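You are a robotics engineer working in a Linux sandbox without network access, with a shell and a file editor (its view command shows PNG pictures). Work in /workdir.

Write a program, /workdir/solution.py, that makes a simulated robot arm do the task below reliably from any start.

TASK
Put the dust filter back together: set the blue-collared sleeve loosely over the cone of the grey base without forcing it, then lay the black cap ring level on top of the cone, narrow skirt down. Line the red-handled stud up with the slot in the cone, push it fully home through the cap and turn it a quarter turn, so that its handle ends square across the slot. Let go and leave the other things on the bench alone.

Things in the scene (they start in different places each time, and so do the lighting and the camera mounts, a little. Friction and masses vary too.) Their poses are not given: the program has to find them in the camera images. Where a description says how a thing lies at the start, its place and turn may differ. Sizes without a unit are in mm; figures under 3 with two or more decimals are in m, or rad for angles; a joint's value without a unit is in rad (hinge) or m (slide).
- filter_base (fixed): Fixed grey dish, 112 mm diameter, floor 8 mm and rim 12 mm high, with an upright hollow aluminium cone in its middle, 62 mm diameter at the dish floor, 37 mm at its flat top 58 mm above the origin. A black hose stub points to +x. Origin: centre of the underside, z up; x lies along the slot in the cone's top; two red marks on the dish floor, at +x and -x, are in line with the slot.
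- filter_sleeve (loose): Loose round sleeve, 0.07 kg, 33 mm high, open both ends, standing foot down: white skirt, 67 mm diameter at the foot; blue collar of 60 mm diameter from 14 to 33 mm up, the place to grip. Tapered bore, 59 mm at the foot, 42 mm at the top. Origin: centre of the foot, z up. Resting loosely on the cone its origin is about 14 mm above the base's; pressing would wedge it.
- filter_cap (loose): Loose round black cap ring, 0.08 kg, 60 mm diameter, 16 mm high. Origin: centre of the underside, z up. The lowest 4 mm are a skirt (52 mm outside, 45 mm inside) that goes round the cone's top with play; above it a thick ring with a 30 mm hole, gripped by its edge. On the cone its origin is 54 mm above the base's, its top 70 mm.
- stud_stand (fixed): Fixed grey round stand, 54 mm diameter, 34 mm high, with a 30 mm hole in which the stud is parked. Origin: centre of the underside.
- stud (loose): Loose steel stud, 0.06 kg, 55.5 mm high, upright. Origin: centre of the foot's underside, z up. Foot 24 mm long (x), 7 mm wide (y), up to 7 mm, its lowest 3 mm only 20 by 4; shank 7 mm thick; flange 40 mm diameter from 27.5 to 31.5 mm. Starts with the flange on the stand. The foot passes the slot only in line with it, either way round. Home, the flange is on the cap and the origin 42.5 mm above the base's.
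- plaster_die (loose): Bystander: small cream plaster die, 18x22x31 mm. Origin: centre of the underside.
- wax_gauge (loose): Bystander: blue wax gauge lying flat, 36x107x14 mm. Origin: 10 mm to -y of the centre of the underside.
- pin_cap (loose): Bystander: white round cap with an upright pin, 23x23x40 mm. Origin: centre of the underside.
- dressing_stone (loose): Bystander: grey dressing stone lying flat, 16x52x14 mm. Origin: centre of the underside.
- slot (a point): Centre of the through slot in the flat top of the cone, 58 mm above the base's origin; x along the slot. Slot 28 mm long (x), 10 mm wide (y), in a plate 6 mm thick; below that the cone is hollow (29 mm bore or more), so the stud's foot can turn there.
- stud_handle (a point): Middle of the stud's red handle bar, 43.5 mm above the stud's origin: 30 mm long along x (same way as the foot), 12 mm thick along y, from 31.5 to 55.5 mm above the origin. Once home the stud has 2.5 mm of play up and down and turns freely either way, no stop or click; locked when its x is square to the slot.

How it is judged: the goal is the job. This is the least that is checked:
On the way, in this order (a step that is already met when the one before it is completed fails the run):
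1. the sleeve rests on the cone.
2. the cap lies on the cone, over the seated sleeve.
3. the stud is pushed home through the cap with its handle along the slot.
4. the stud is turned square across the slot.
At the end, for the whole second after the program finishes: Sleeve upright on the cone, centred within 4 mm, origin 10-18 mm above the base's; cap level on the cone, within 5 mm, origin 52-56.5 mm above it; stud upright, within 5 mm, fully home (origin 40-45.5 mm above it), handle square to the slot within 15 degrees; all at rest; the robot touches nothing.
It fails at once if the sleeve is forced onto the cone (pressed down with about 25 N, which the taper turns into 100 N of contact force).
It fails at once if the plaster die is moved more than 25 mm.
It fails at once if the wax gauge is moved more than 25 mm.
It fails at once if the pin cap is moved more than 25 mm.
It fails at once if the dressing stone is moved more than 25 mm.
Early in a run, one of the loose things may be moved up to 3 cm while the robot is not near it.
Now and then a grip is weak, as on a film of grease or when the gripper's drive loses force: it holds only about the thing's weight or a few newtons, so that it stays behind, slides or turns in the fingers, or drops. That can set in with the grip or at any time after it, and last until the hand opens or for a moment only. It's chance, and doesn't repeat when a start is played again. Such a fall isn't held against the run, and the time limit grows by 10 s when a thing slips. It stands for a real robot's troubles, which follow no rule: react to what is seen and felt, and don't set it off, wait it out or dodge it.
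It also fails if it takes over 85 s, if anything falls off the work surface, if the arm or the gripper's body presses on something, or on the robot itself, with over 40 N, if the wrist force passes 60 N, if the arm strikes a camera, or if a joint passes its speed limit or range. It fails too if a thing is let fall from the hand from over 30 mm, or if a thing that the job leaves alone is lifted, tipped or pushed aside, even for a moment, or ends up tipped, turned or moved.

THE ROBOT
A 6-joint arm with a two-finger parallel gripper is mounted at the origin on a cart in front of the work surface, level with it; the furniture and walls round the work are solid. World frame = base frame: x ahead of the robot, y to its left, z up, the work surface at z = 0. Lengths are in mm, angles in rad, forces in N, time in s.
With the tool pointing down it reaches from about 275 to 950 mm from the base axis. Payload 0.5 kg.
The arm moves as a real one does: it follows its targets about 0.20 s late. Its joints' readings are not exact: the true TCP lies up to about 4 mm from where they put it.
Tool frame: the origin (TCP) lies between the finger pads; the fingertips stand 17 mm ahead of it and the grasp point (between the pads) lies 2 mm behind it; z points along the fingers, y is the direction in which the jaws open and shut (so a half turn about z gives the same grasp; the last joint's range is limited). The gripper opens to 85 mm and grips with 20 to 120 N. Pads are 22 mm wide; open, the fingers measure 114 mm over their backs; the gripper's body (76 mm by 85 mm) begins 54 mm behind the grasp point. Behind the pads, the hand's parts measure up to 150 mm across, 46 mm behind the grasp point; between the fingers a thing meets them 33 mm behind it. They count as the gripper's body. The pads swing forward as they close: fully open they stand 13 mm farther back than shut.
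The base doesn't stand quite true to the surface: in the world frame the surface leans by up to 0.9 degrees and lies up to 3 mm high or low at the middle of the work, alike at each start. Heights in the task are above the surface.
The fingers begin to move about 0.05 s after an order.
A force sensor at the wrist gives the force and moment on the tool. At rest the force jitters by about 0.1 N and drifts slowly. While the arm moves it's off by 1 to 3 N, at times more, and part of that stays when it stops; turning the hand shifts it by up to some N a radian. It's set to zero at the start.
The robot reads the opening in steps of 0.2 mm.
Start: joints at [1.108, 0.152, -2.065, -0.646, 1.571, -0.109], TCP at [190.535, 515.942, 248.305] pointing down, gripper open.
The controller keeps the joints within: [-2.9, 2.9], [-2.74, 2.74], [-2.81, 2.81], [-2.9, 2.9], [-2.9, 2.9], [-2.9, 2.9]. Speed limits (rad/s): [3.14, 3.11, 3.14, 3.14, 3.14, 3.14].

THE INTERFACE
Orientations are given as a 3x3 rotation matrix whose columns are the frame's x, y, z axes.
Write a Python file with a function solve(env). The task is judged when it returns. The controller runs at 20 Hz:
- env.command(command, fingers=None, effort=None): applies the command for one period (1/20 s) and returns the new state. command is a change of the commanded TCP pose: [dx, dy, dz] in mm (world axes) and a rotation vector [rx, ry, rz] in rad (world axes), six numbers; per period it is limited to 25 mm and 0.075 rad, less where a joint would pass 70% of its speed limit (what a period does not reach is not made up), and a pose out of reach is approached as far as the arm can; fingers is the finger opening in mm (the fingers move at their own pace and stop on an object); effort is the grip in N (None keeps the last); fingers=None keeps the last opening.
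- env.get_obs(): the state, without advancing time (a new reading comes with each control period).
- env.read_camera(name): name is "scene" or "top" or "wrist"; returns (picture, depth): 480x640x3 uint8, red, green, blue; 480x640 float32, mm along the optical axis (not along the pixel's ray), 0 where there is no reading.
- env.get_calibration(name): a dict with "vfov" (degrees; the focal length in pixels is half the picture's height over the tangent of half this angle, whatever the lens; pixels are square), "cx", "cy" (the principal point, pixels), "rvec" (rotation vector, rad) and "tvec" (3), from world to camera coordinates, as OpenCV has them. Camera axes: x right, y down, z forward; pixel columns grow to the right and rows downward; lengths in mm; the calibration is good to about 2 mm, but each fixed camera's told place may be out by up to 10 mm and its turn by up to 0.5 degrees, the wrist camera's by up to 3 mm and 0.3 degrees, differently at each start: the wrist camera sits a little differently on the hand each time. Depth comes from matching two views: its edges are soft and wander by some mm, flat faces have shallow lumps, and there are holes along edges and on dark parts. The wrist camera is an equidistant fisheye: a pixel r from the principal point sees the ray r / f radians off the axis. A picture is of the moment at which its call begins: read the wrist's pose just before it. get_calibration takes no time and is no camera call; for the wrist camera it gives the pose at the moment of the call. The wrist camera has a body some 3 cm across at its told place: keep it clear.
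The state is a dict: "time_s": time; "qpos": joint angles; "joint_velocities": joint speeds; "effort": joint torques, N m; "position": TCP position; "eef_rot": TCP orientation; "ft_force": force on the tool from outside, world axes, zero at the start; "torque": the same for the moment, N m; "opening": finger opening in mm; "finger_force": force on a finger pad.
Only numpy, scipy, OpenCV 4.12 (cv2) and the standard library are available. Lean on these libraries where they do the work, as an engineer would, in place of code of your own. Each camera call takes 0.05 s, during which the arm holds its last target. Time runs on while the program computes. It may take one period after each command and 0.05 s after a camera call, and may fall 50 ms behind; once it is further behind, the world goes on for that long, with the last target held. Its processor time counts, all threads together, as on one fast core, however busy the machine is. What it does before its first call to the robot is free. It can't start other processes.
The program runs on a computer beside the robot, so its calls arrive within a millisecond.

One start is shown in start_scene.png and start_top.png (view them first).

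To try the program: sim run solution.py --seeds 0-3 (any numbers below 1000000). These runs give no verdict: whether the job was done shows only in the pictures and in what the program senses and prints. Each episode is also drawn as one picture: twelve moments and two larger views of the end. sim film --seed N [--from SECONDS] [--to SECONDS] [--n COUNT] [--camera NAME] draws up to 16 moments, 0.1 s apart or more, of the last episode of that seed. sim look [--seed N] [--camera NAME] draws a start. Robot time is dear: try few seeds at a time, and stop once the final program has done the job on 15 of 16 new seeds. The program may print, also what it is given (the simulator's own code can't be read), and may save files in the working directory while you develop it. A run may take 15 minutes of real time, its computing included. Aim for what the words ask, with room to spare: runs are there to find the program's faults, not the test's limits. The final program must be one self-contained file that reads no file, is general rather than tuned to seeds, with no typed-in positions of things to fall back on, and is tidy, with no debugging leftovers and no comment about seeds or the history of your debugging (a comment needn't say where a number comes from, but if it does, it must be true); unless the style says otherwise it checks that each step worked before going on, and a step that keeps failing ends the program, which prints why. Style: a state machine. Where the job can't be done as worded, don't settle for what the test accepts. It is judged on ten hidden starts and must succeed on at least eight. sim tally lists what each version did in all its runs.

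View /workdir/start_scene.png

View /workdir/start_top.png

```bash
cd /workdir; ls -la; sim --help; sim run --help; sim look --help; sim film --help; nproc; python -V
```

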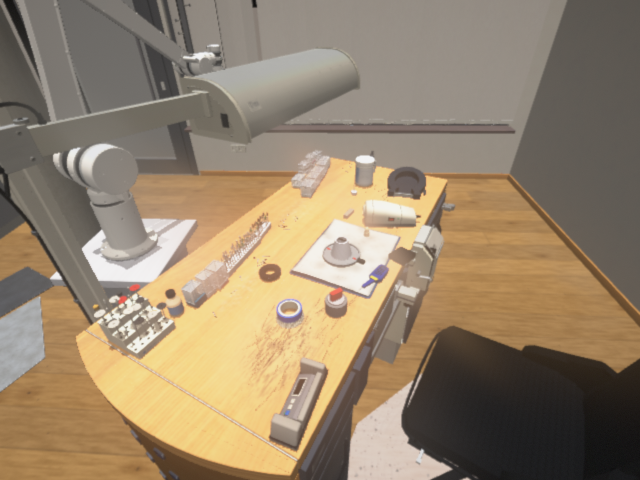

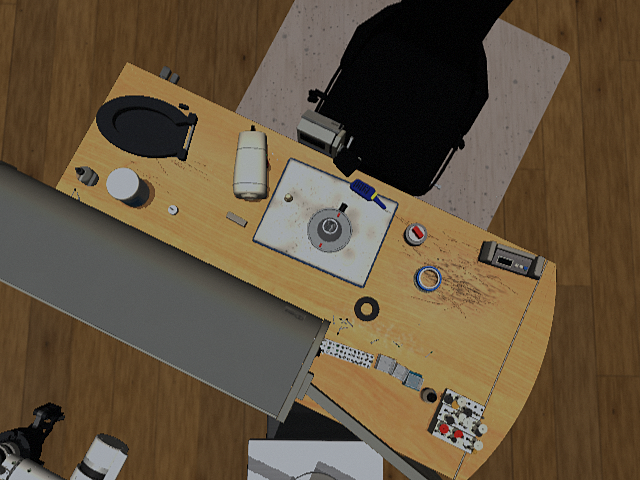

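```text
total 832
drwxr-xr-x  3 agent agent   4096 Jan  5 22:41 .
drwxr-xr-x 23 root  root    4096 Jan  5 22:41 ..
drwxr-xr-x  2 agent agent   4096 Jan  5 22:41 pics
-rw-r--r--  1 agent agent 355745 Jan  1  1970 start_scene.png
-rw-r--r--  1 agent agent 482552 Jan  1  1970 start_top.png
usage: sim [-h] {run,look,film,tally} ...

positional arguments:
  {run,look,film,tally}

options:
  -h, --help            show this help message and exit
usage: sim run [-h] [--seeds SEEDS] [--film] program

positional arguments:
  program

options:
  -h, --help     show this help message and exit
  --seeds SEEDS
  --film
usage: sim look [-h] [--seed SEED] [--camera CAMERA]

options:
  -h, --help       show this help message and exit
  --seed SEED
  --camera CAMERA
usage: sim film [-h] [--seed SEED] [--from START] [--to STOP] [--n N]
                [--camera CAMERA]

options:
  -h, --help       show this help message and exit
  --seed SEED
  --from START
  --to STOP
  --n N
  --camera CAMERA
4
Python 3.13.15
```

```bash
cd /workdir; ls -la . pics; sim tally; mkdir -p d; cat > cap.py <<'E'
import numpy as np, pickle, time
def solve(env):
    o=env.get_obs(); print(o)
    D={'obs':o}
    for n in ['scene','top','wrist']:
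        c=env.get_calibration(n); print(n,c)
        D[n]=(env.read_camera(n),c)
    pickle.dump(D,open('d/s_%d.pkl'%(time.time()*1000),'wb'))
E
sim run cap.py --seeds 0-0; for s in 1 2 3; do sim look --seed $s --camera top; done; sim look --seed 0 --camera wrist; ls d pics
```

```text
.:
total 832
drwxr-xr-x  3 agent agent   4096 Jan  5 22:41 .
drwxr-xr-x 23 root  root    4096 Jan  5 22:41 ..
drwxr-xr-x  2 agent agent   4096 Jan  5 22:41 pics
-rw-r--r--  1 agent agent 355745 Jan  1  1970 start_scene.png
-rw-r--r--  1 agent agent 482552 Jan  1  1970 start_top.png

pics:
total 8
drwxr-xr-x 2 agent agent 4096 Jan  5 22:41 .
drwxr-xr-x 3 agent agent 4096 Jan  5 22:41 ..
no runs yet
seed 0: ran (1.45 s)
  peaks (forces smoothed over 0.04 s; joint_speed as a share of its limit): {'wrist_N': 0.08, 'joint_speed': 0.0}
  printed:
    {'time_s': 0.0, 'qpos': array([ 1.10780248,  0.15214751, -2.06586039, -0.64534877,  1.57080164,
           -0.10920489]), 'joint_velocities': array([ 0.00179573, -0.00104263, -0.00372717, -0.00225581, -0.00347118,
           -0.00019038]), 'effort': array([-4.63284107e-02, -1.62971763e+01,  1.26256496e+01, -2.09223951e+00,
           -1.24053206e-02,  2.05989014e-02]), 'position': array([190.31485939, 515.50517545, 247.63464144]), 'eef_rot': array([[ 3.46453807e-01,  9.38066661e-01, -8.36732939e-04],
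           [ 9.38065207e-01, -3.46454755e-01, -1.66431397e-03],
           [-1.85112755e-03, -2.08302148e-04, -9.99998265e-01]]), 'ft_force': array([0., 0., 0.]), 'torque': array([-4.62620944e-05, -6.50922448e-04,  3.93749758e-04]), 'finger_force': 0.0, 'opening': 85.425}
    scene {'vfov': 71.1336156023962, 'cx': 320.78223975287216, 'cy': 239.24978424962248, 'rvec': array([ 2.1258146 ,  0.05243114, -0.07473594]), 'tvec': array([-572.74633849,   46.4304322 , 1054.29739357])}
    top {'vfov': 44.78714714473405, 'cx': 322.55734086020107, 'cy': 245.84255782578245, 'rvec': array([ 2.15204546, -2.15281049,  0.13919247]), 'tvec': array([  10.38199479,  610.38613183, 1341.33675011])}
    wrist {'vfov': 64.39410033265126, 'cx': 310.956347247262, 'cy': 240.83014574246562, 'rvec': array([-2.81376362,  0.50272644,  0.07340062]), 'tvec': array([ -3.83482177, 490.4744306 , 533.6110386 ])}
1 run
picture: /workdir/pics/look_1.png
picture: /workdir/pics/look_2.png
picture: /workdir/pics/look_3.png
picture: /workdir/pics/look_4.png
d:
s_1799214080007.pkl

pics:
look_1.png
look_2.png
look_3.png
look_4.png
```

View /workdir/pics/look_1.png

View /workdir/pics/look_2.png

View /workdir/pics/look_3.png

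View /workdir/pics/look_4.png

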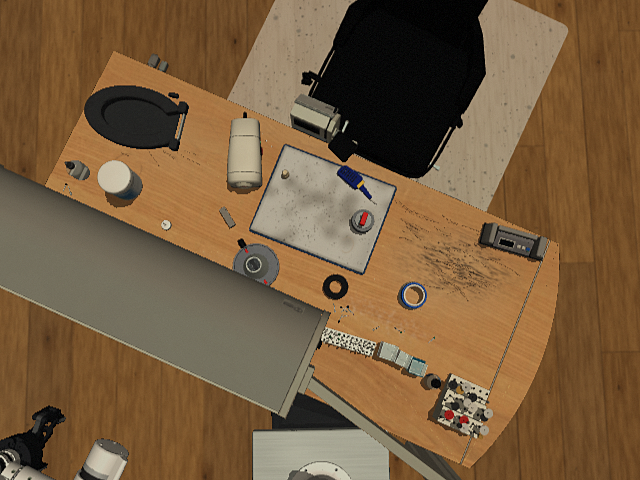

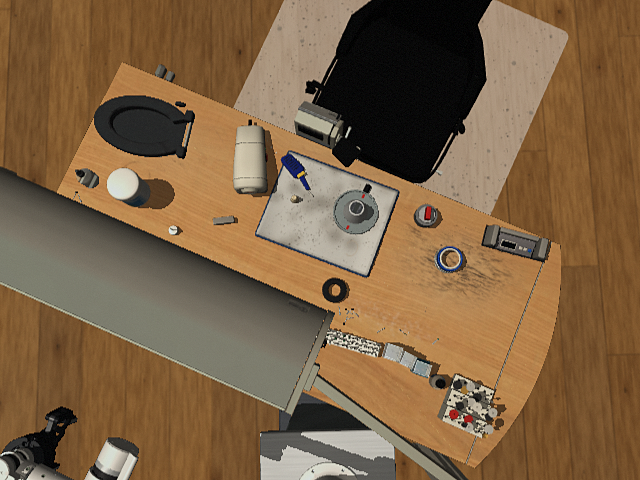

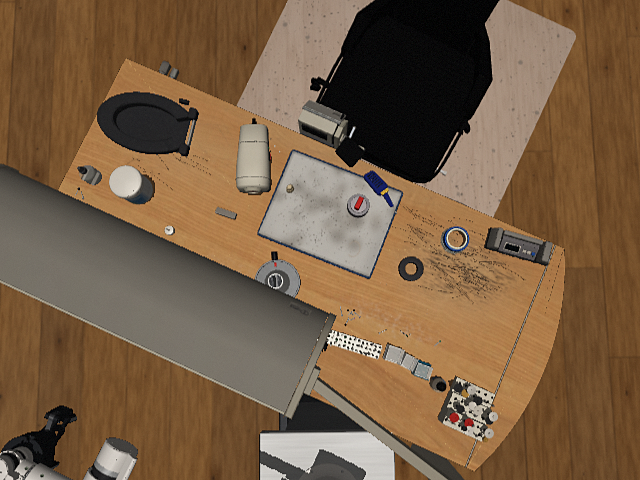

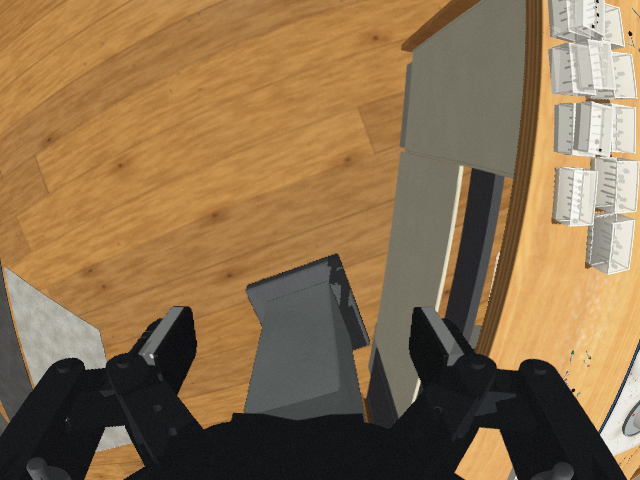

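```bash
cd /workdir; python -c "import matplotlib; print(matplotlib.__version__)"; cat > lib.py <<'E'
import numpy as np, cv2, pickle, glob
from scipy.spatial.transform import Rotation as Rot
def cam(c,fish=False):
    f=240/np.tan(np.radians(c['vfov'])/2)
    R=Rot.from_rotvec(c['rvec']).as_matrix(); p=-R.T@c['tvec']
    u,v=np.meshgrid(np.arange(640),np.arange(480))
    x=(u-c['cx'])/f;y=(v-c['cy'])/f
    if fish:
        r=np.hypot(x,y)+1e-9; k=np.tan(r)/r; x=x*k;y=y*k
    return f,R,p,np.dstack([x,y,np.ones_like(x)])
def cloud(d,c,fish=False):
    f,R,p,ray=cam(c,fish)
    return (ray*d[...,None])@R+p
E
cat > a.py <<'E'
from lib import *
D=pickle.load(open(sorted(glob.glob('d/s_*'))[0],'rb'))
o=D['obs']
f,R,p,_=cam(D['wrist'][1]);print(f,p, o['eef_rot'].T@(p-o['position']), o['eef_rot'].T@R.T)
ims=[]
for n in ['scene','top']:
    (im,d),c=D[n]; P=cloud(d,c); print(n,cam(c)[2]); m=d>0
    P=P[m];col=im[m]
    H=np.full((700,700),-100.);C=np.zeros((700,700,3),np.uint8)
    i=((1100-P[:,0])/2).astype(int);j=((800-P[:,1])/2).astype(int)
    k=(i>=0)&(i<700)&(j>=0)&(j<700)
    s=np.argsort(P[k,2]);H[i[k][s],j[k][s]]=P[k,2][s]
    H=cv2.dilate(H,np.ones((2,2)))
    I=cv2.applyColorMap(np.clip((H+50)/750*255,0,255).astype(np.uint8),cv2.COLORMAP_TURBO)
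    for x in range(-200,1101,100):
        for y in range(-500,801,100):
            a,b=(1100-x)//2,(800-y)//2
            cv2.circle(I,(b,a),1,(255,255,255)); h=H[max(a-3,0):a+3,max(b-3,0):b+3].max()
            if h>-50: cv2.putText(I,'%d'%h,(b,a),0,.35,(255,255,255))
    ims.append(I)
cv2.imwrite('v.png',np.hstack(ims))
E
python a.py
```

View /workdir/v.png

```text
381.15705032928554 [219.02453791 581.5763879  372.98494645] [  71.69364361    4.01479583 -125.4840731 ] [[ 1.08740308e-04 -9.59639566e-01 -2.81232807e-01]
 [ 9.99999939e-01  1.98084528e-04 -2.89260168e-04]
 [ 3.33293370e-04 -2.81232759e-01  9.59639528e-01]]
scene [ 649.37886255 -829.59676904  576.03249998]
top [ 429.43446645    7.14882271 1409.75112211]
Traceback (most recent call last):
  File "<string>", line 1, in <module>
    import matplotlib; print(matplotlib.__version__)
    ^^^^^^^^^^^^^^^^^
ModuleNotFoundError: No module named 'matplotlib'
```

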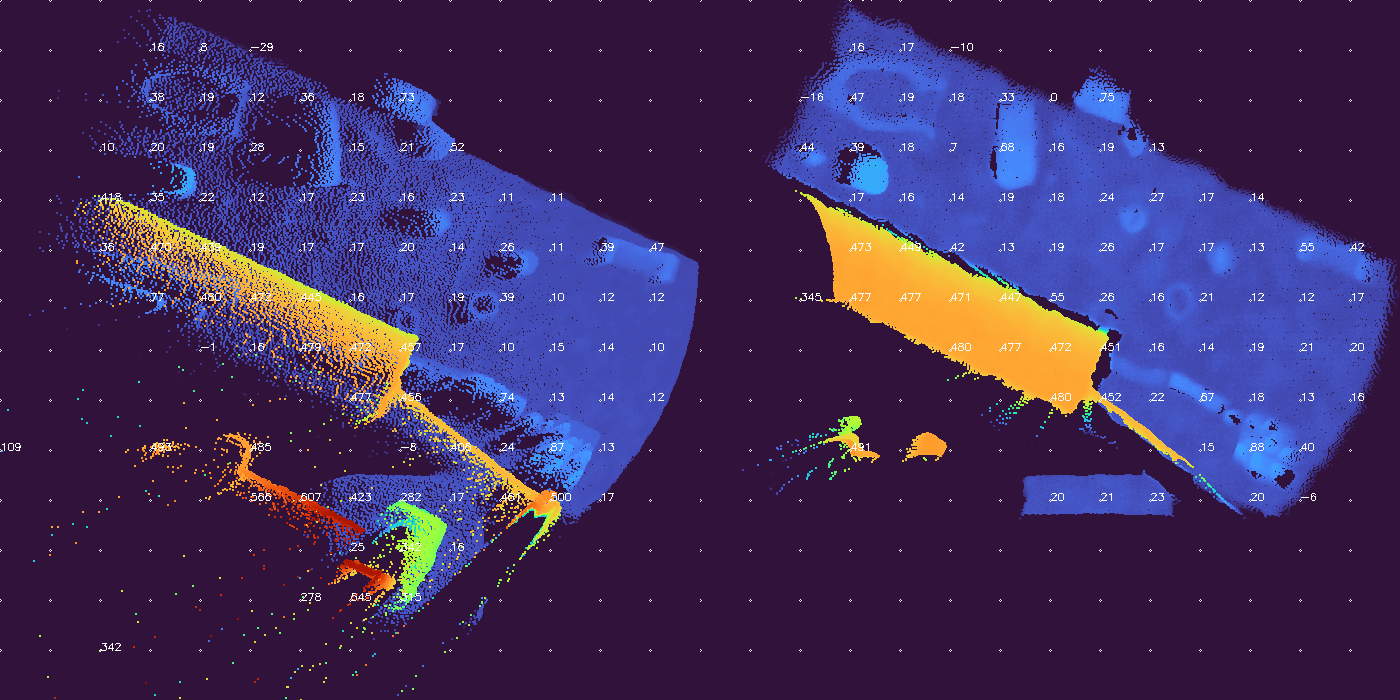

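```bash
cd /workdir; cat > kin.py <<'E'
import numpy as np, pickle, time
def solve(env):
    L=[];S=[]
    def go(c,n,f=None):
        for i in range(n): L.append((c,env.command(c,f)))
        for i in range(8): L.append(([0]*6,env.command([0]*6)))
    def snap():
        D={'obs':env.get_obs()}
        for n in ['wrist','scene','top']:
            c=env.get_calibration(n); D[n]=(env.read_camera(n),c)
        S.append(D)
    snap()
    go([0,0,-8,0,0,0],12);snap()
    go([-3,-8,0,0,0,0],18);snap()
    go([-8,0,0,0,0,0],15)
    go([0,0,0,.04,0,0],10,40);snap();go([0,0,0,-.04,0,0],10,0);snap()
    go([0,0,0,0,0,-.05],24,85);snap()
    go([0,0,0,0,-.04,0],35);snap()
    go([0,0,0,0,-.04,0],10);snap()
    pickle.dump((L,S),open('d/kin.pkl','wb'))
E
sim run kin.py --seeds 0-0 --film; ls pics
```

```text
seed 0: ran (12.47 s, 0.07 s of it while the program computed)
  peaks (forces smoothed over 0.04 s; joint_speed as a share of its limit): {'wrist_N': 1.35, 'joint_speed': 0.6}
seed 0 drawn, picture: /workdir/pics/film_2_0.png
1 run
film_2_0.png
look_1.png
look_2.png
look_3.png
look_4.png
```

View /workdir/pics/film_2_0.png

```bash
cd /workdir; cat > fit.py <<'E'
from lib import *
from scipy.optimize import least_squares
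np.set_printoptions(precision=3,suppress=True,linewidth=150)
L,S=pickle.load(open('d/kin.pkl','rb'))
Q=np.array([o['qpos'] for c,o in L]);P=np.array([o['position'] for c,o in L]);R=np.array([o['eef_rot'] for c,o in L])
for i in range(0,len(Q),10):print(i,Q[i],P[i],L[i][1]['opening'],L[i][1]['ft_force'])
q0=Q[0]
def fk(x,Q):
    Rm=np.tile(np.eye(3),(len(Q),1,1));p=np.zeros((len(Q),3))
    for j in range(6):
        w=x[6*j:6*j+3];w=w/np.linalg.norm(w);a=x[6*j+3:6*j+6]
        Rj=Rot.from_rotvec(np.outer(Q[:,j]-q0[j],w)).as_matrix()
        p=p+np.einsum('nij,nj->ni',Rm,a-Rj@a);Rm=Rm@Rj
    return p+Rm@P[0],Rm@R[0]
def res(x):
    p,r=fk(x,Q)
    X=x.reshape(6,6)
    return np.r_[(p-P).ravel(),300*(r-R).ravel(),np.linalg.norm(X[:,:3],axis=1)-1,.01*(X[:,:3]*X[:,3:]).sum(1)]
best=None;rng=np.random.default_rng(0)
for t in range(8):
    x=rng.normal(size=(6,6));x[:,3:]*=200;x[0]=[0,0,1,0,0,0]
    s=least_squares(res,x.ravel(),max_nfev=80,x_scale='jac')
    if best is None or s.cost<best.cost:best=s
print(best.cost,np.abs(best.fun).max())
Rz=Rot.from_rotvec([0,0,-q0[0]]).as_matrix()
for r in best.x.reshape(6,6):print(Rz@r[:3],Rz@r[3:])
print(Rz@P[0],Rz@R[0])
cv2.imwrite('v.png',np.vstack([np.hstack([S[i]['wrist'][0][0] for i in r]) for r in [(1,3,4),(5,6,7)]])[...,::-1])
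E
python fit.py
```

View /workdir/v.png

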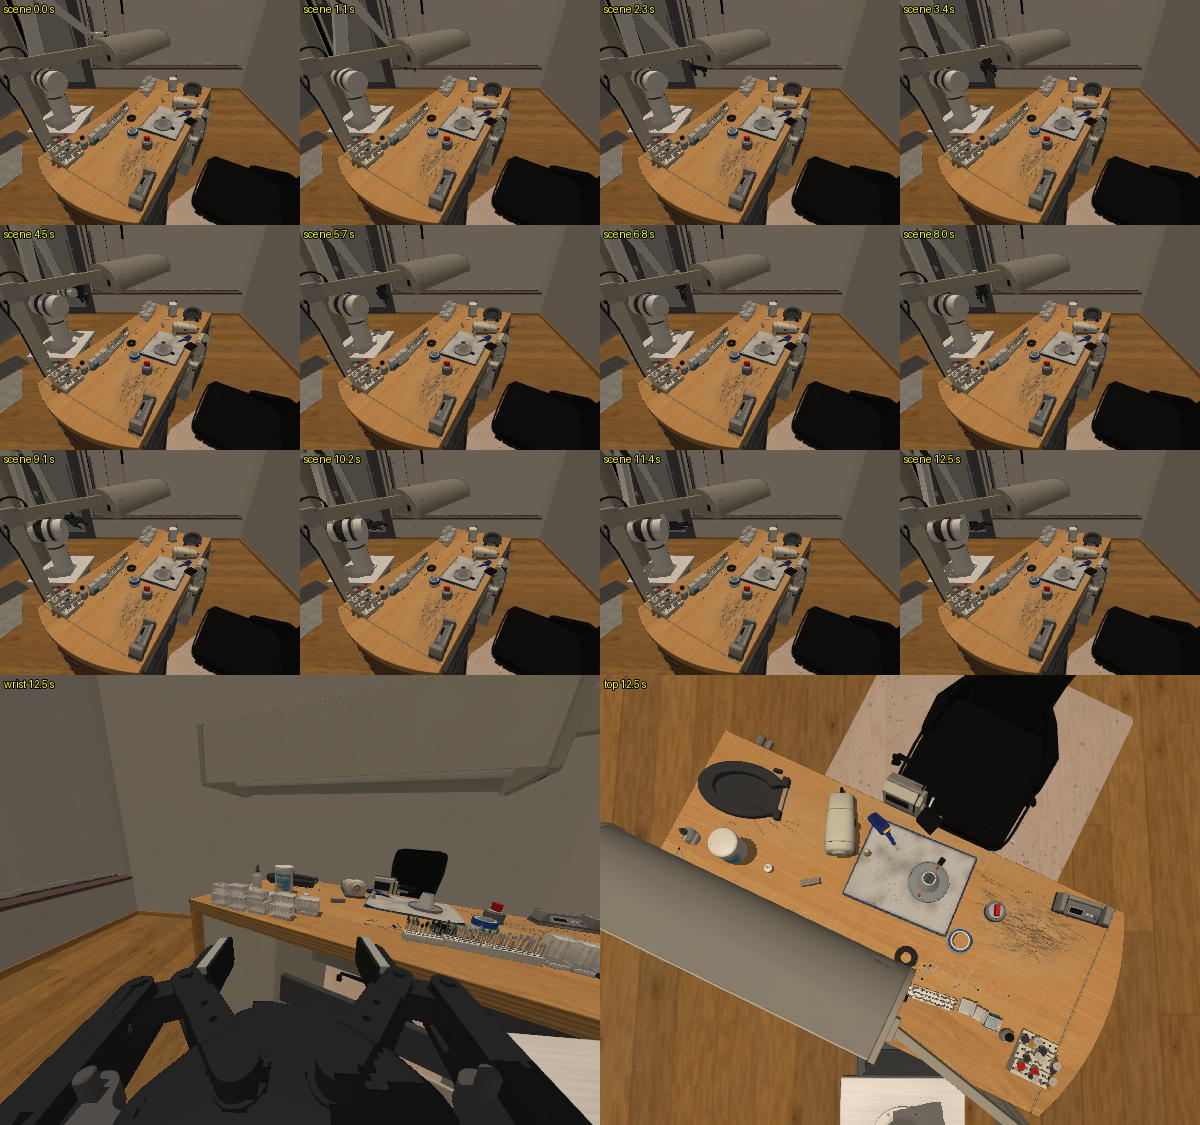

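```text
0 [ 1.108  0.152 -2.066 -0.645  1.571 -0.109] [190.312 515.504 247.633] 85.425 [-0.13  -0.013 -0.153]
10 [ 1.108  0.249 -2.117 -0.802  1.571 -0.109] [191.73  518.346 195.022] 85.425 [-0.623  0.025  0.08 ]
20 [ 1.108  0.33  -2.15  -0.911  1.571 -0.109] [190.77  516.421 153.513] 85.425 [-0.015  0.061 -0.02 ]
30 [ 1.097  0.231 -2.308 -0.963  1.571 -0.122] [167.679 458.8   150.017] 85.425 [ 0.348  0.103 -0.385]
40 [ 1.074  0.073 -2.51  -1.007  1.571 -0.145] [138.761 381.354 150.568] 85.425 [-0.299 -0.763 -0.536]
50 [ 1.091  0.039 -2.544 -1.012  1.571 -0.12 ] [125.725 371.606 152.092] 85.425 [ 0.232 -0.696  0.014]
60 [ 1.28   0.    -2.584 -1.013  1.571  0.065] [ 48.724 372.071 152.383] 85.425 [ 0.339  0.425 -0.515]
70 [ 1.362 -0.006 -2.592 -1.02   1.571  0.146] [ 17.513 372.405 152.744] 79.79700000000001 [-0.234  0.608 -0.412]
80 [ 1.328  0.159 -2.759 -1.668  1.647  0.122] [ 15.392 374.509 153.992] 39.999 [ 0.097 -0.204  2.158]
90 [ 1.313  0.217 -2.788 -1.768  1.662  0.114] [ 16.13  366.951 145.64 ] 19.296 [-0.895 -1.03   0.618]
100 [ 1.355  0.006 -2.615 -1.083  1.581  0.142] [ 17.728 370.869 149.541] 0.0 [-0.284  0.566  0.552]
110 [ 1.364 -0.006 -2.592 -1.014  1.571  0.27 ] [ 16.516 371.43  151.747] 35.778000000000006 [ 0.277 -0.447  0.015]
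120 [ 1.364 -0.006 -2.592 -1.014  1.571  0.751] [ 16.497 371.403 151.726] 85.023 [ 3.011 -1.739 -0.222]
130 [ 1.364 -0.006 -2.592 -1.014  1.571  1.245] [ 16.496 371.4   151.725] 85.023 [ 4.859 -4.521 -0.313]
140 [ 1.383 -0.006 -2.591 -1.021  1.532  1.368] [ 17.429 372.221 153.633] 85.023 [ 5.117 -4.896  0.359]
150 [ 1.571  0.056 -2.591 -1.077  1.168  1.556] [ 16.834 372.736 154.5  ] 85.023 [ 4.35  -4.94   2.676]
160 [ 1.739  0.157 -2.562 -0.976  0.785  1.8  ] [ 16.85  371.966 154.229] 85.023 [ 2.725 -5.485  4.496]
170 [ 1.843  0.239 -2.459 -0.506  0.459  2.234] [ 16.836 371.386 153.63 ] 85.023 [ 1.638 -4.969  6.495]
180 [ 1.869  0.299 -2.335 -0.04   0.345  2.607] [ 16.418 372.082 153.049] 85.023 [ 0.501 -4.943  6.847]
190 [ 1.82   0.381 -2.232  0.321  0.224  2.887] [ 39.215 379.528 151.984] 85.023 [ 0.046 -4.999  6.865]
7.294402694710984e-24 4.547473508864641e-13
[0. 0. 1.] [ 0.  0. -0.]
[ 0.  1. -0.] [ -0.    -0.   259.58]
[ 0. -1.  0.] [ 66.192   0.    691.275]
[-0.  1. -0.] [392.997   0.    444.27 ]
[ 1.     0.    -0.002] [  0.83   59.96  445.001]
[-0.002  0.    -1.   ] [545.767  59.963  -1.017]
[546.231  59.961 247.633] [[ 0.994  0.109 -0.002]
 [ 0.109 -0.994  0.   ]
 [-0.002 -0.    -1.   ]]
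```

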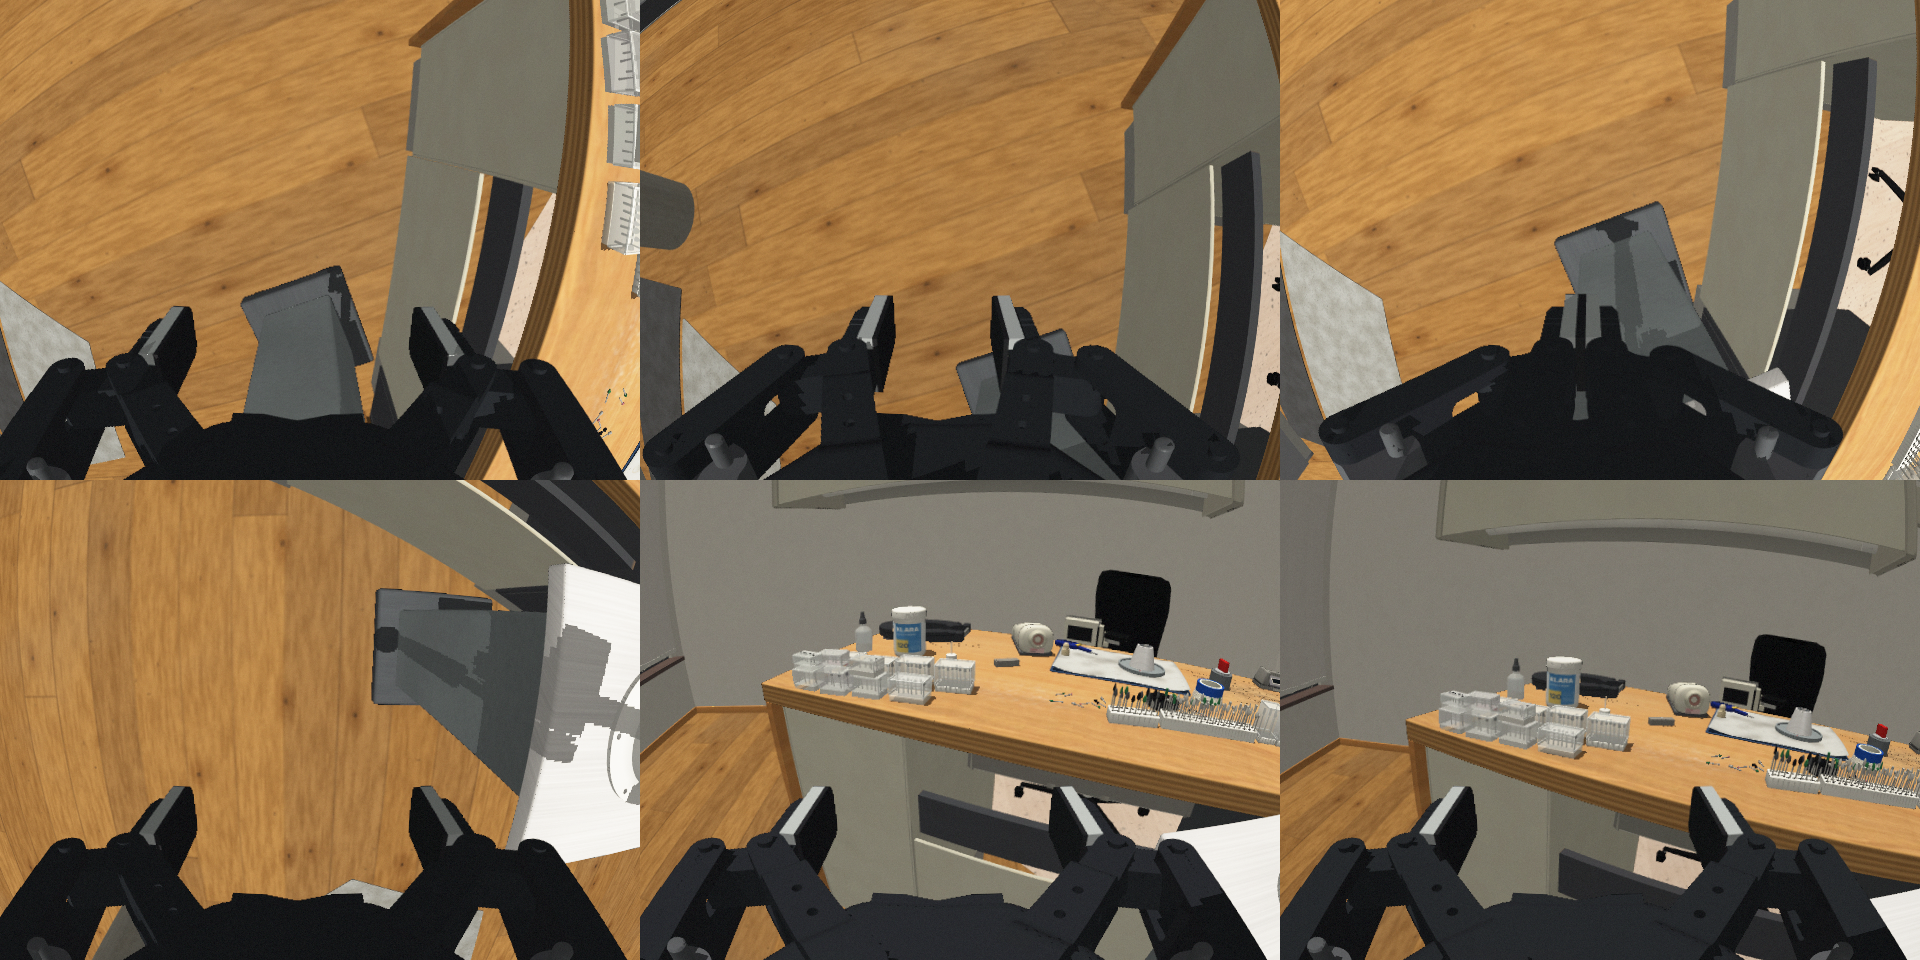

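```bash
cd /workdir; cat > probe.py <<'E'
import numpy as np, pickle, time
def solve(env):
    S=[]
    cur=env.get_obs()['position'].copy()
    def go(p,v,guard=6):
        nonlocal cur
        p=np.array(p,float);n=int(np.ceil(np.linalg.norm(p-cur)/v));d=(p-cur)/n
        f0=env.get_obs()['ft_force']
        for i in range(n+6):
            s=d*(i<n);o=env.command(np.r_[s,0,0,0]);cur=cur+s
            if np.linalg.norm(o['ft_force']-f0)>guard:
                print('contact',o['position'],o['ft_force']);return False
        print(o['position'],o['effort'],o['ft_force']);return True
    def snap():
        D={'obs':env.get_obs()}
        for n in ['wrist','scene','top']:
            c=env.get_calibration(n); D[n]=(env.read_camera(n),c)
        S.append(D)
    go([170,480,600],10);go([400,180,600],10);snap();go([400,180,510],5)
    go([400,180,420],1,4);snap()
    go([400,180,600],5)
    pickle.dump(S,open('d/probe.pkl','wb'))
E
sim run probe.py --seeds 1-1 --film
```

```text
seed 1: ran (14.05 s)
  peaks (forces smoothed over 0.04 s; joint_speed as a share of its limit): {'wrist_N': 1.11, 'joint_speed': 0.16}
  printed:
    [170.85238794 479.11042165 600.53381727] [ 5.00718045  1.92093355 13.51638792 -1.1384382  -0.06717338  0.23903412] [ 0.03853671 -0.01598073  0.23019197]
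    [396.63331373 182.97906496 600.06600801] [-3.61271219  2.41197261 14.57995531 -2.9011977   0.01531414 -0.33963281] [0.30475594 0.098725   0.02870712]
    [400.19642077 180.43237657 512.04065335] [ -5.0809638  -14.05983734   8.61491974  -2.90019468  -0.04143823
      -0.38379819] [-0.08283464  0.14437209 -0.26023884]
    [400.20839679 180.43375827 420.9309143 ] [-5.03101862  3.66564406  8.11404383 -2.84495559  0.03214979 -0.38498831] [0.19521191 0.19524812 0.2280487 ]
    [400.37713998 180.48384587 599.25547833] [-5.0304305   2.93841242 14.28453058 -1.09442895 -0.14700473 -0.32351126] [-0.21568002 -0.00297935  0.28017674]
seed 1 drawn, picture: /workdir/pics/film_3_1.png
1 run
```

View /workdir/pics/film_3_1.png

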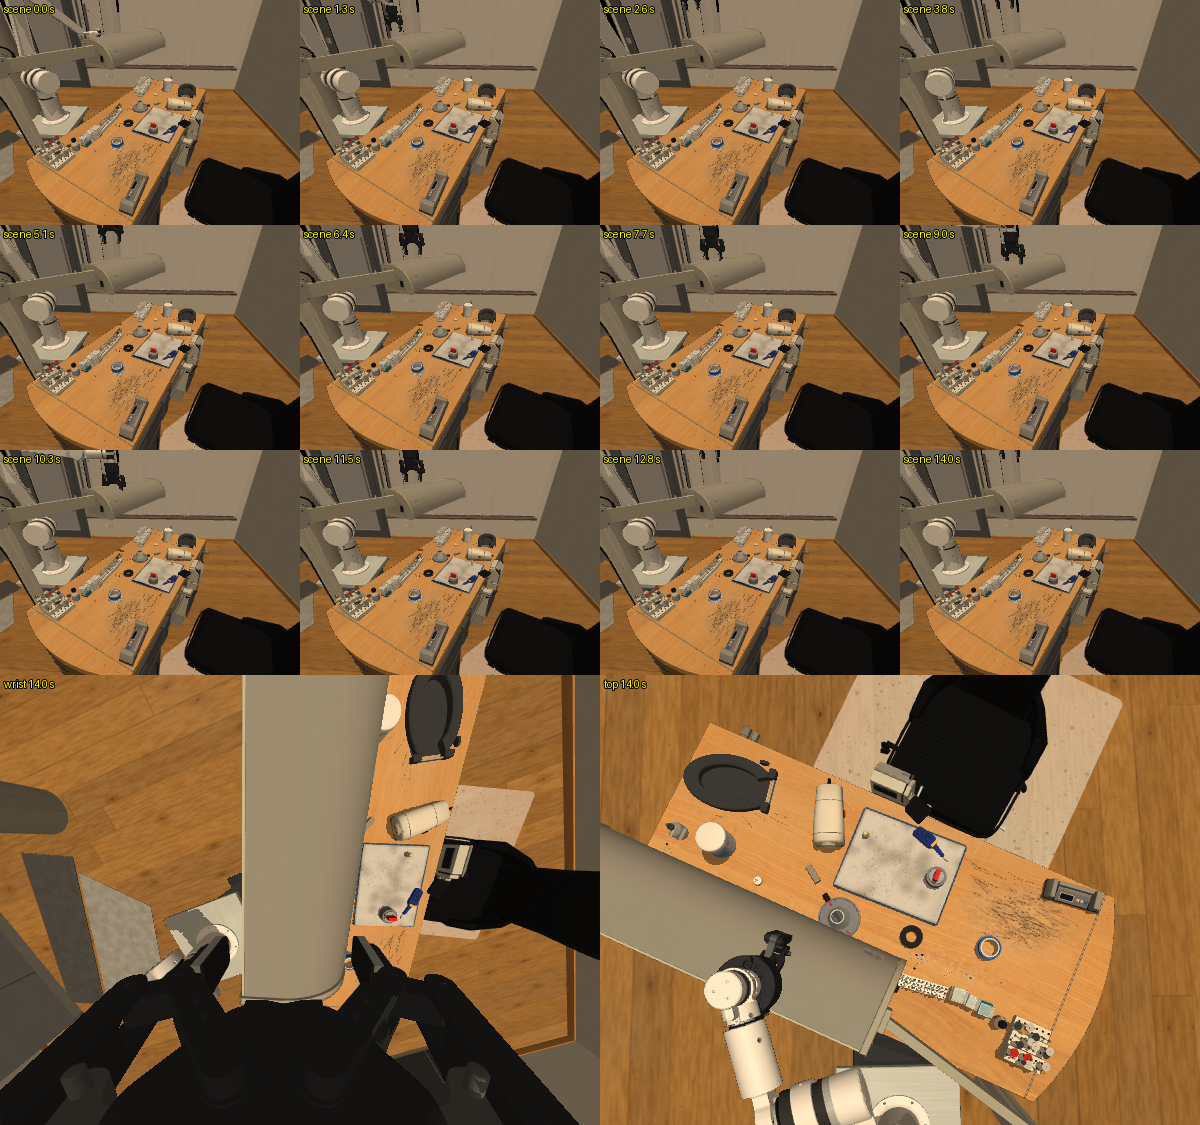

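```bash
cd /workdir; for s in $(seq 4 19); do sim look --seed $s --camera top >/dev/null; done; python - <<'E'
import cv2,numpy as np
I=[cv2.imread('pics/look_%d.png'%i)[110:380,160:570] for i in range(5,21)]
cv2.imwrite('v.png',np.vstack([np.hstack(I[i:i+4]) for i in range(0,16,4)]))
E
cat > surv.py <<'E'
import numpy as np, pickle, time
from scipy.spatial.transform import Rotation as Rot
def down(y): return Rot.from_euler('z',y).as_matrix()@np.diag([1,-1,-1.])
def solve(env):
    S=[];L=[]
    o=env.get_obs();cur=np.array([190.535, 515.942, 248.305]);R=o['eef_rot']
    def go(p,yaw,T):
        nonlocal cur,R
        d=np.r_[np.array(p)-cur,Rot.from_matrix(down(yaw)@R.T).as_rotvec()]
        s=(1-np.cos(np.linspace(0,np.pi,int(T*20)+1)))/2
        for k in list(np.diff(s))+[0]*14:
            cur=cur+d[:3]*k;L.append((cur,env.command(d*k)))
        R=down(yaw)
    def snap():
        D={'obs':env.get_obs()}
        for n in ['wrist','top']:
            c=env.get_calibration(n); D[n]=(env.read_camera(n),c)
        S.append(D)
    snap()
    go([620,-60,240],0,2.5);snap()
    for p in [[550,165,130],[500,-30,90],[480,-215,100],[670,-95,130]]:
        go(p,0,1.2);snap()
    go([550,165,130],1.5,2);snap()
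    pickle.dump((L,S),open('d/v_%d.pkl'%(time.time()*1000),'wb'))
E
sim run surv.py --seeds 1-1; python - <<'E'
from lib import *
np.set_printoptions(precision=2,suppress=True,linewidth=150)
L,S=pickle.load(open(sorted(glob.glob('d/v_*'))[0],'rb'))
A=[]
for D in S[1:]:
    o=D['obs'];(im,d),c=D['wrist'];f,R,p,_=cam(c);print(o['eef_rot'].T@(p-o['position']), Rot.from_matrix(o['eef_rot'].T@R.T).as_rotvec(degrees=True))
    P=cloud(d,c,True);H=cv2.applyColorMap(np.clip((P[...,2]+10)/80*255,0,255).astype(np.uint8),cv2.COLORMAP_TURBO);H[d==0]=0
    A.append(np.vstack([im[...,::-1],H]))
cv2.imwrite('v2.png',np.vstack([np.hstack(A[:3]),np.hstack(A[3:])]))
for c,o in L[44:140:2]:print(o['time_s'],c,o['position']-c,o['ft_force'])
E
```

View /workdir/v.png

View /workdir/v2.png

```text
seed 1: stopped at 1.72 s: the arm or the gripper's body pressed on something with over 40 N (arm forearm on bench_lamp_c0) (1.72 s)
  peaks (forces smoothed over 0.04 s; joint_speed as a share of its limit): {'wrist_N': 8.95, 'joint_speed': 0.3}
seed 1 drawn, picture: /workdir/pics/film_4_1.png
1 run
Traceback (most recent call last):
  File "<stdin>", line 3, in <module>
IndexError: list index out of range
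```

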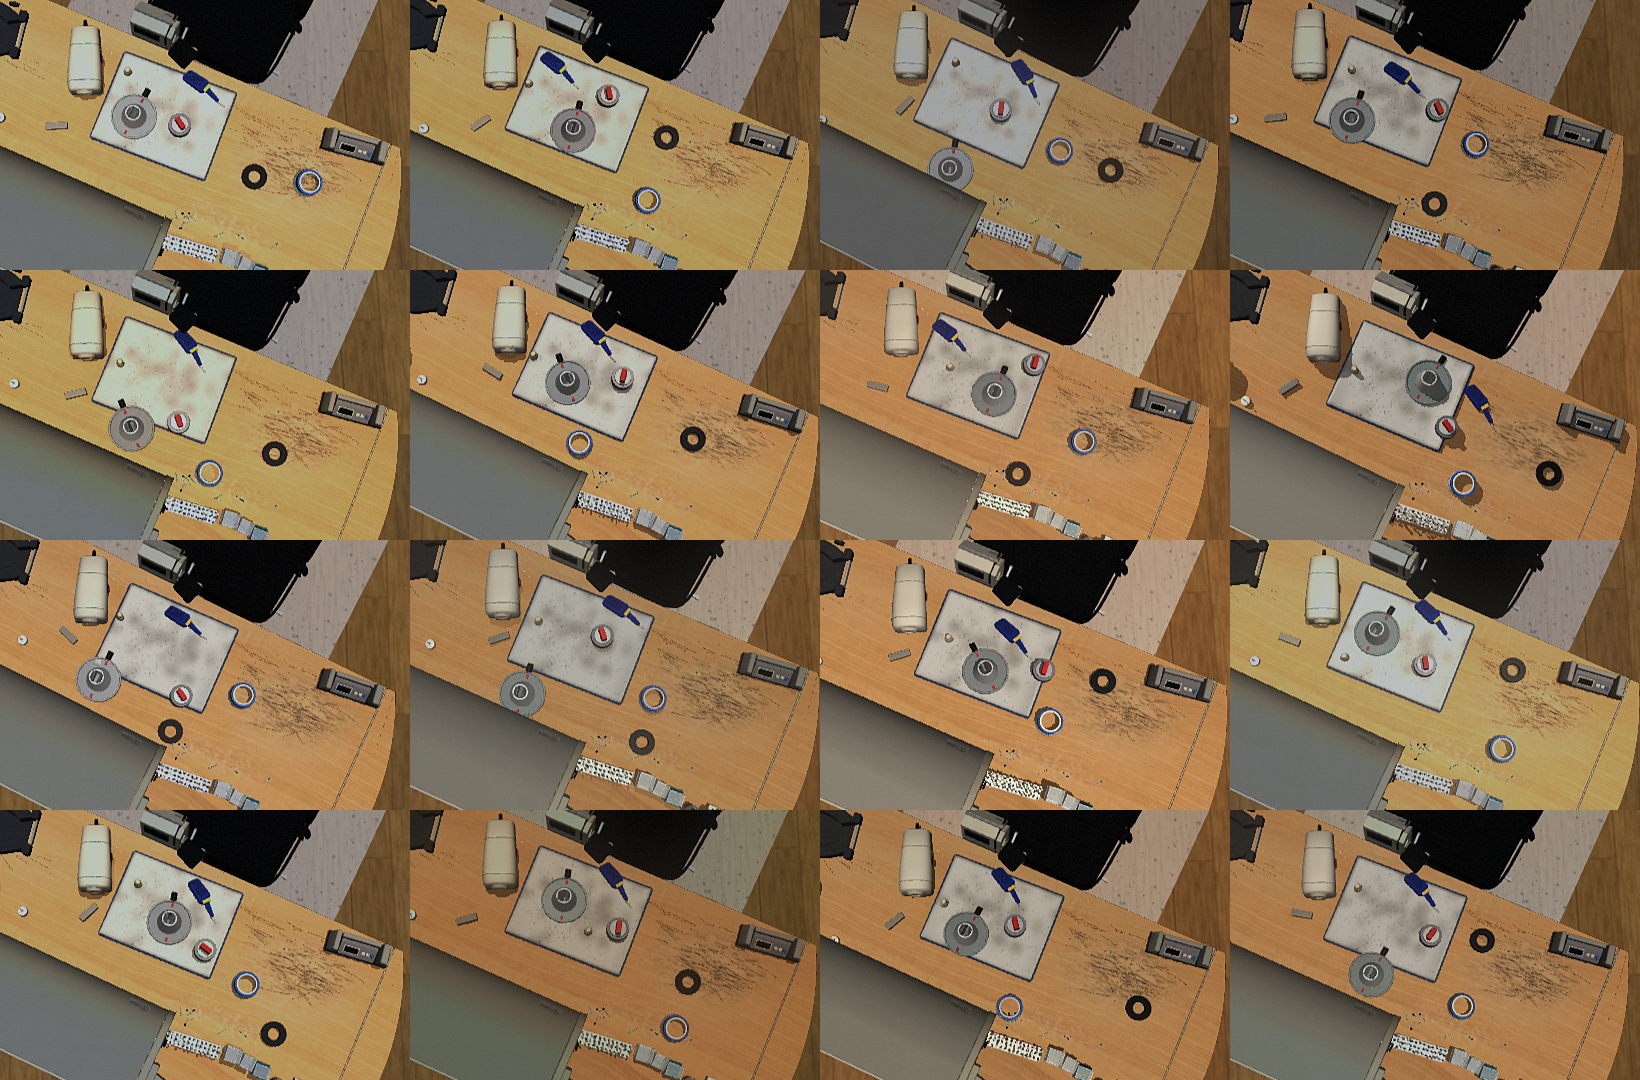

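```text
The path /workdir/v2.png does not exist. Please provide a valid path.
```

View /workdir/pics/film_4_1.png

```bash
cd /workdir; sim look --seed 1 --camera scene; python - <<'E'
import cv2
I=cv2.imread('pics/look_21.png');cv2.imwrite('v.png',cv2.resize(I[:340,:400],None,fx=3,fy=3,interpolation=cv2.INTER_CUBIC))
E
```

View /workdir/v.png

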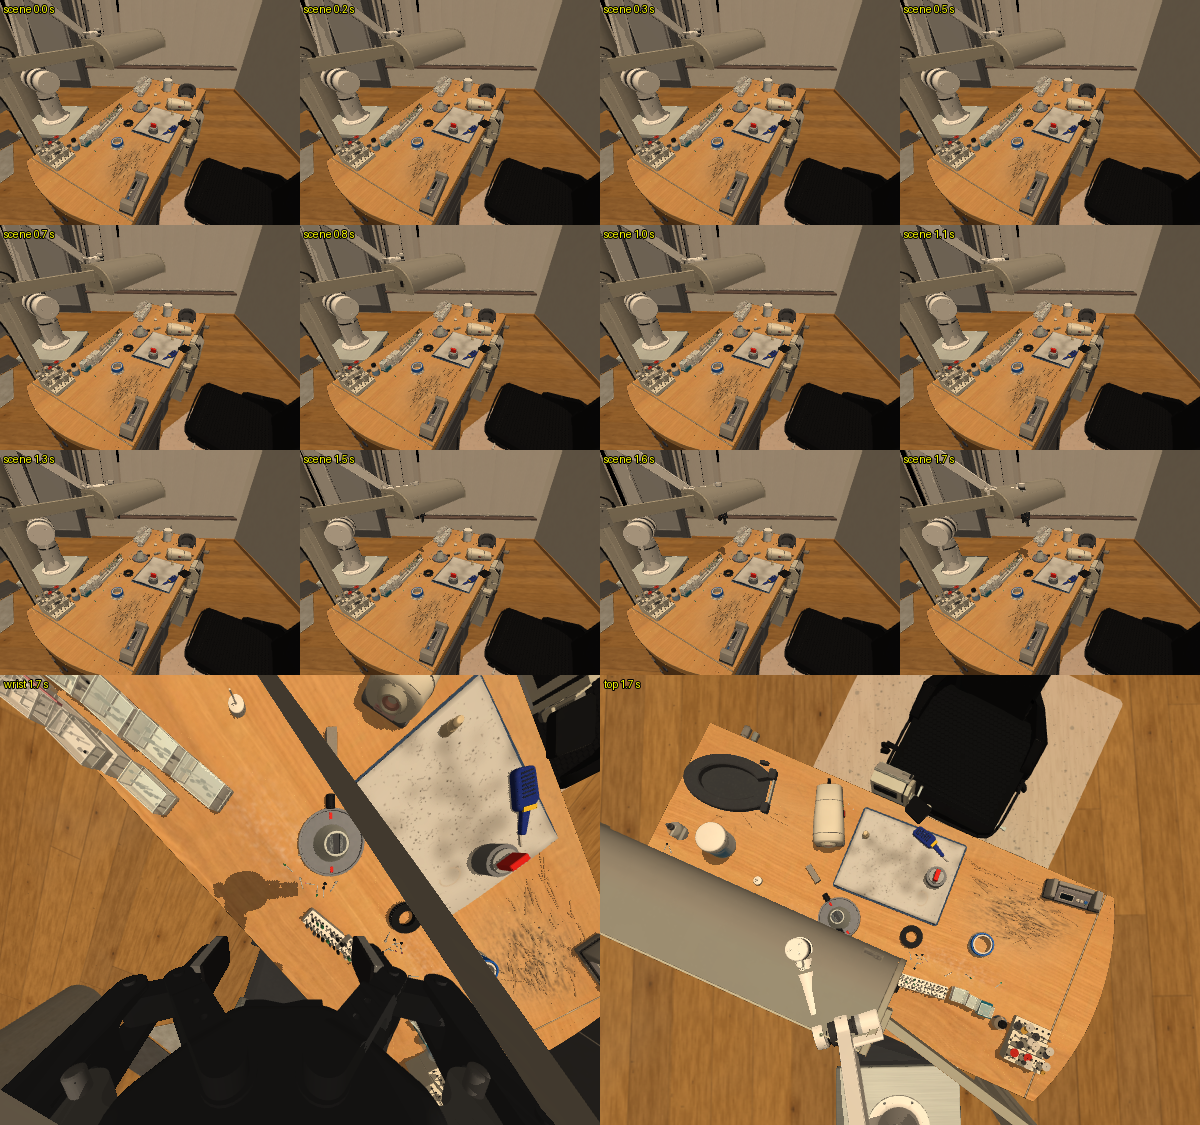

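```text
picture: /workdir/pics/look_21.png
```

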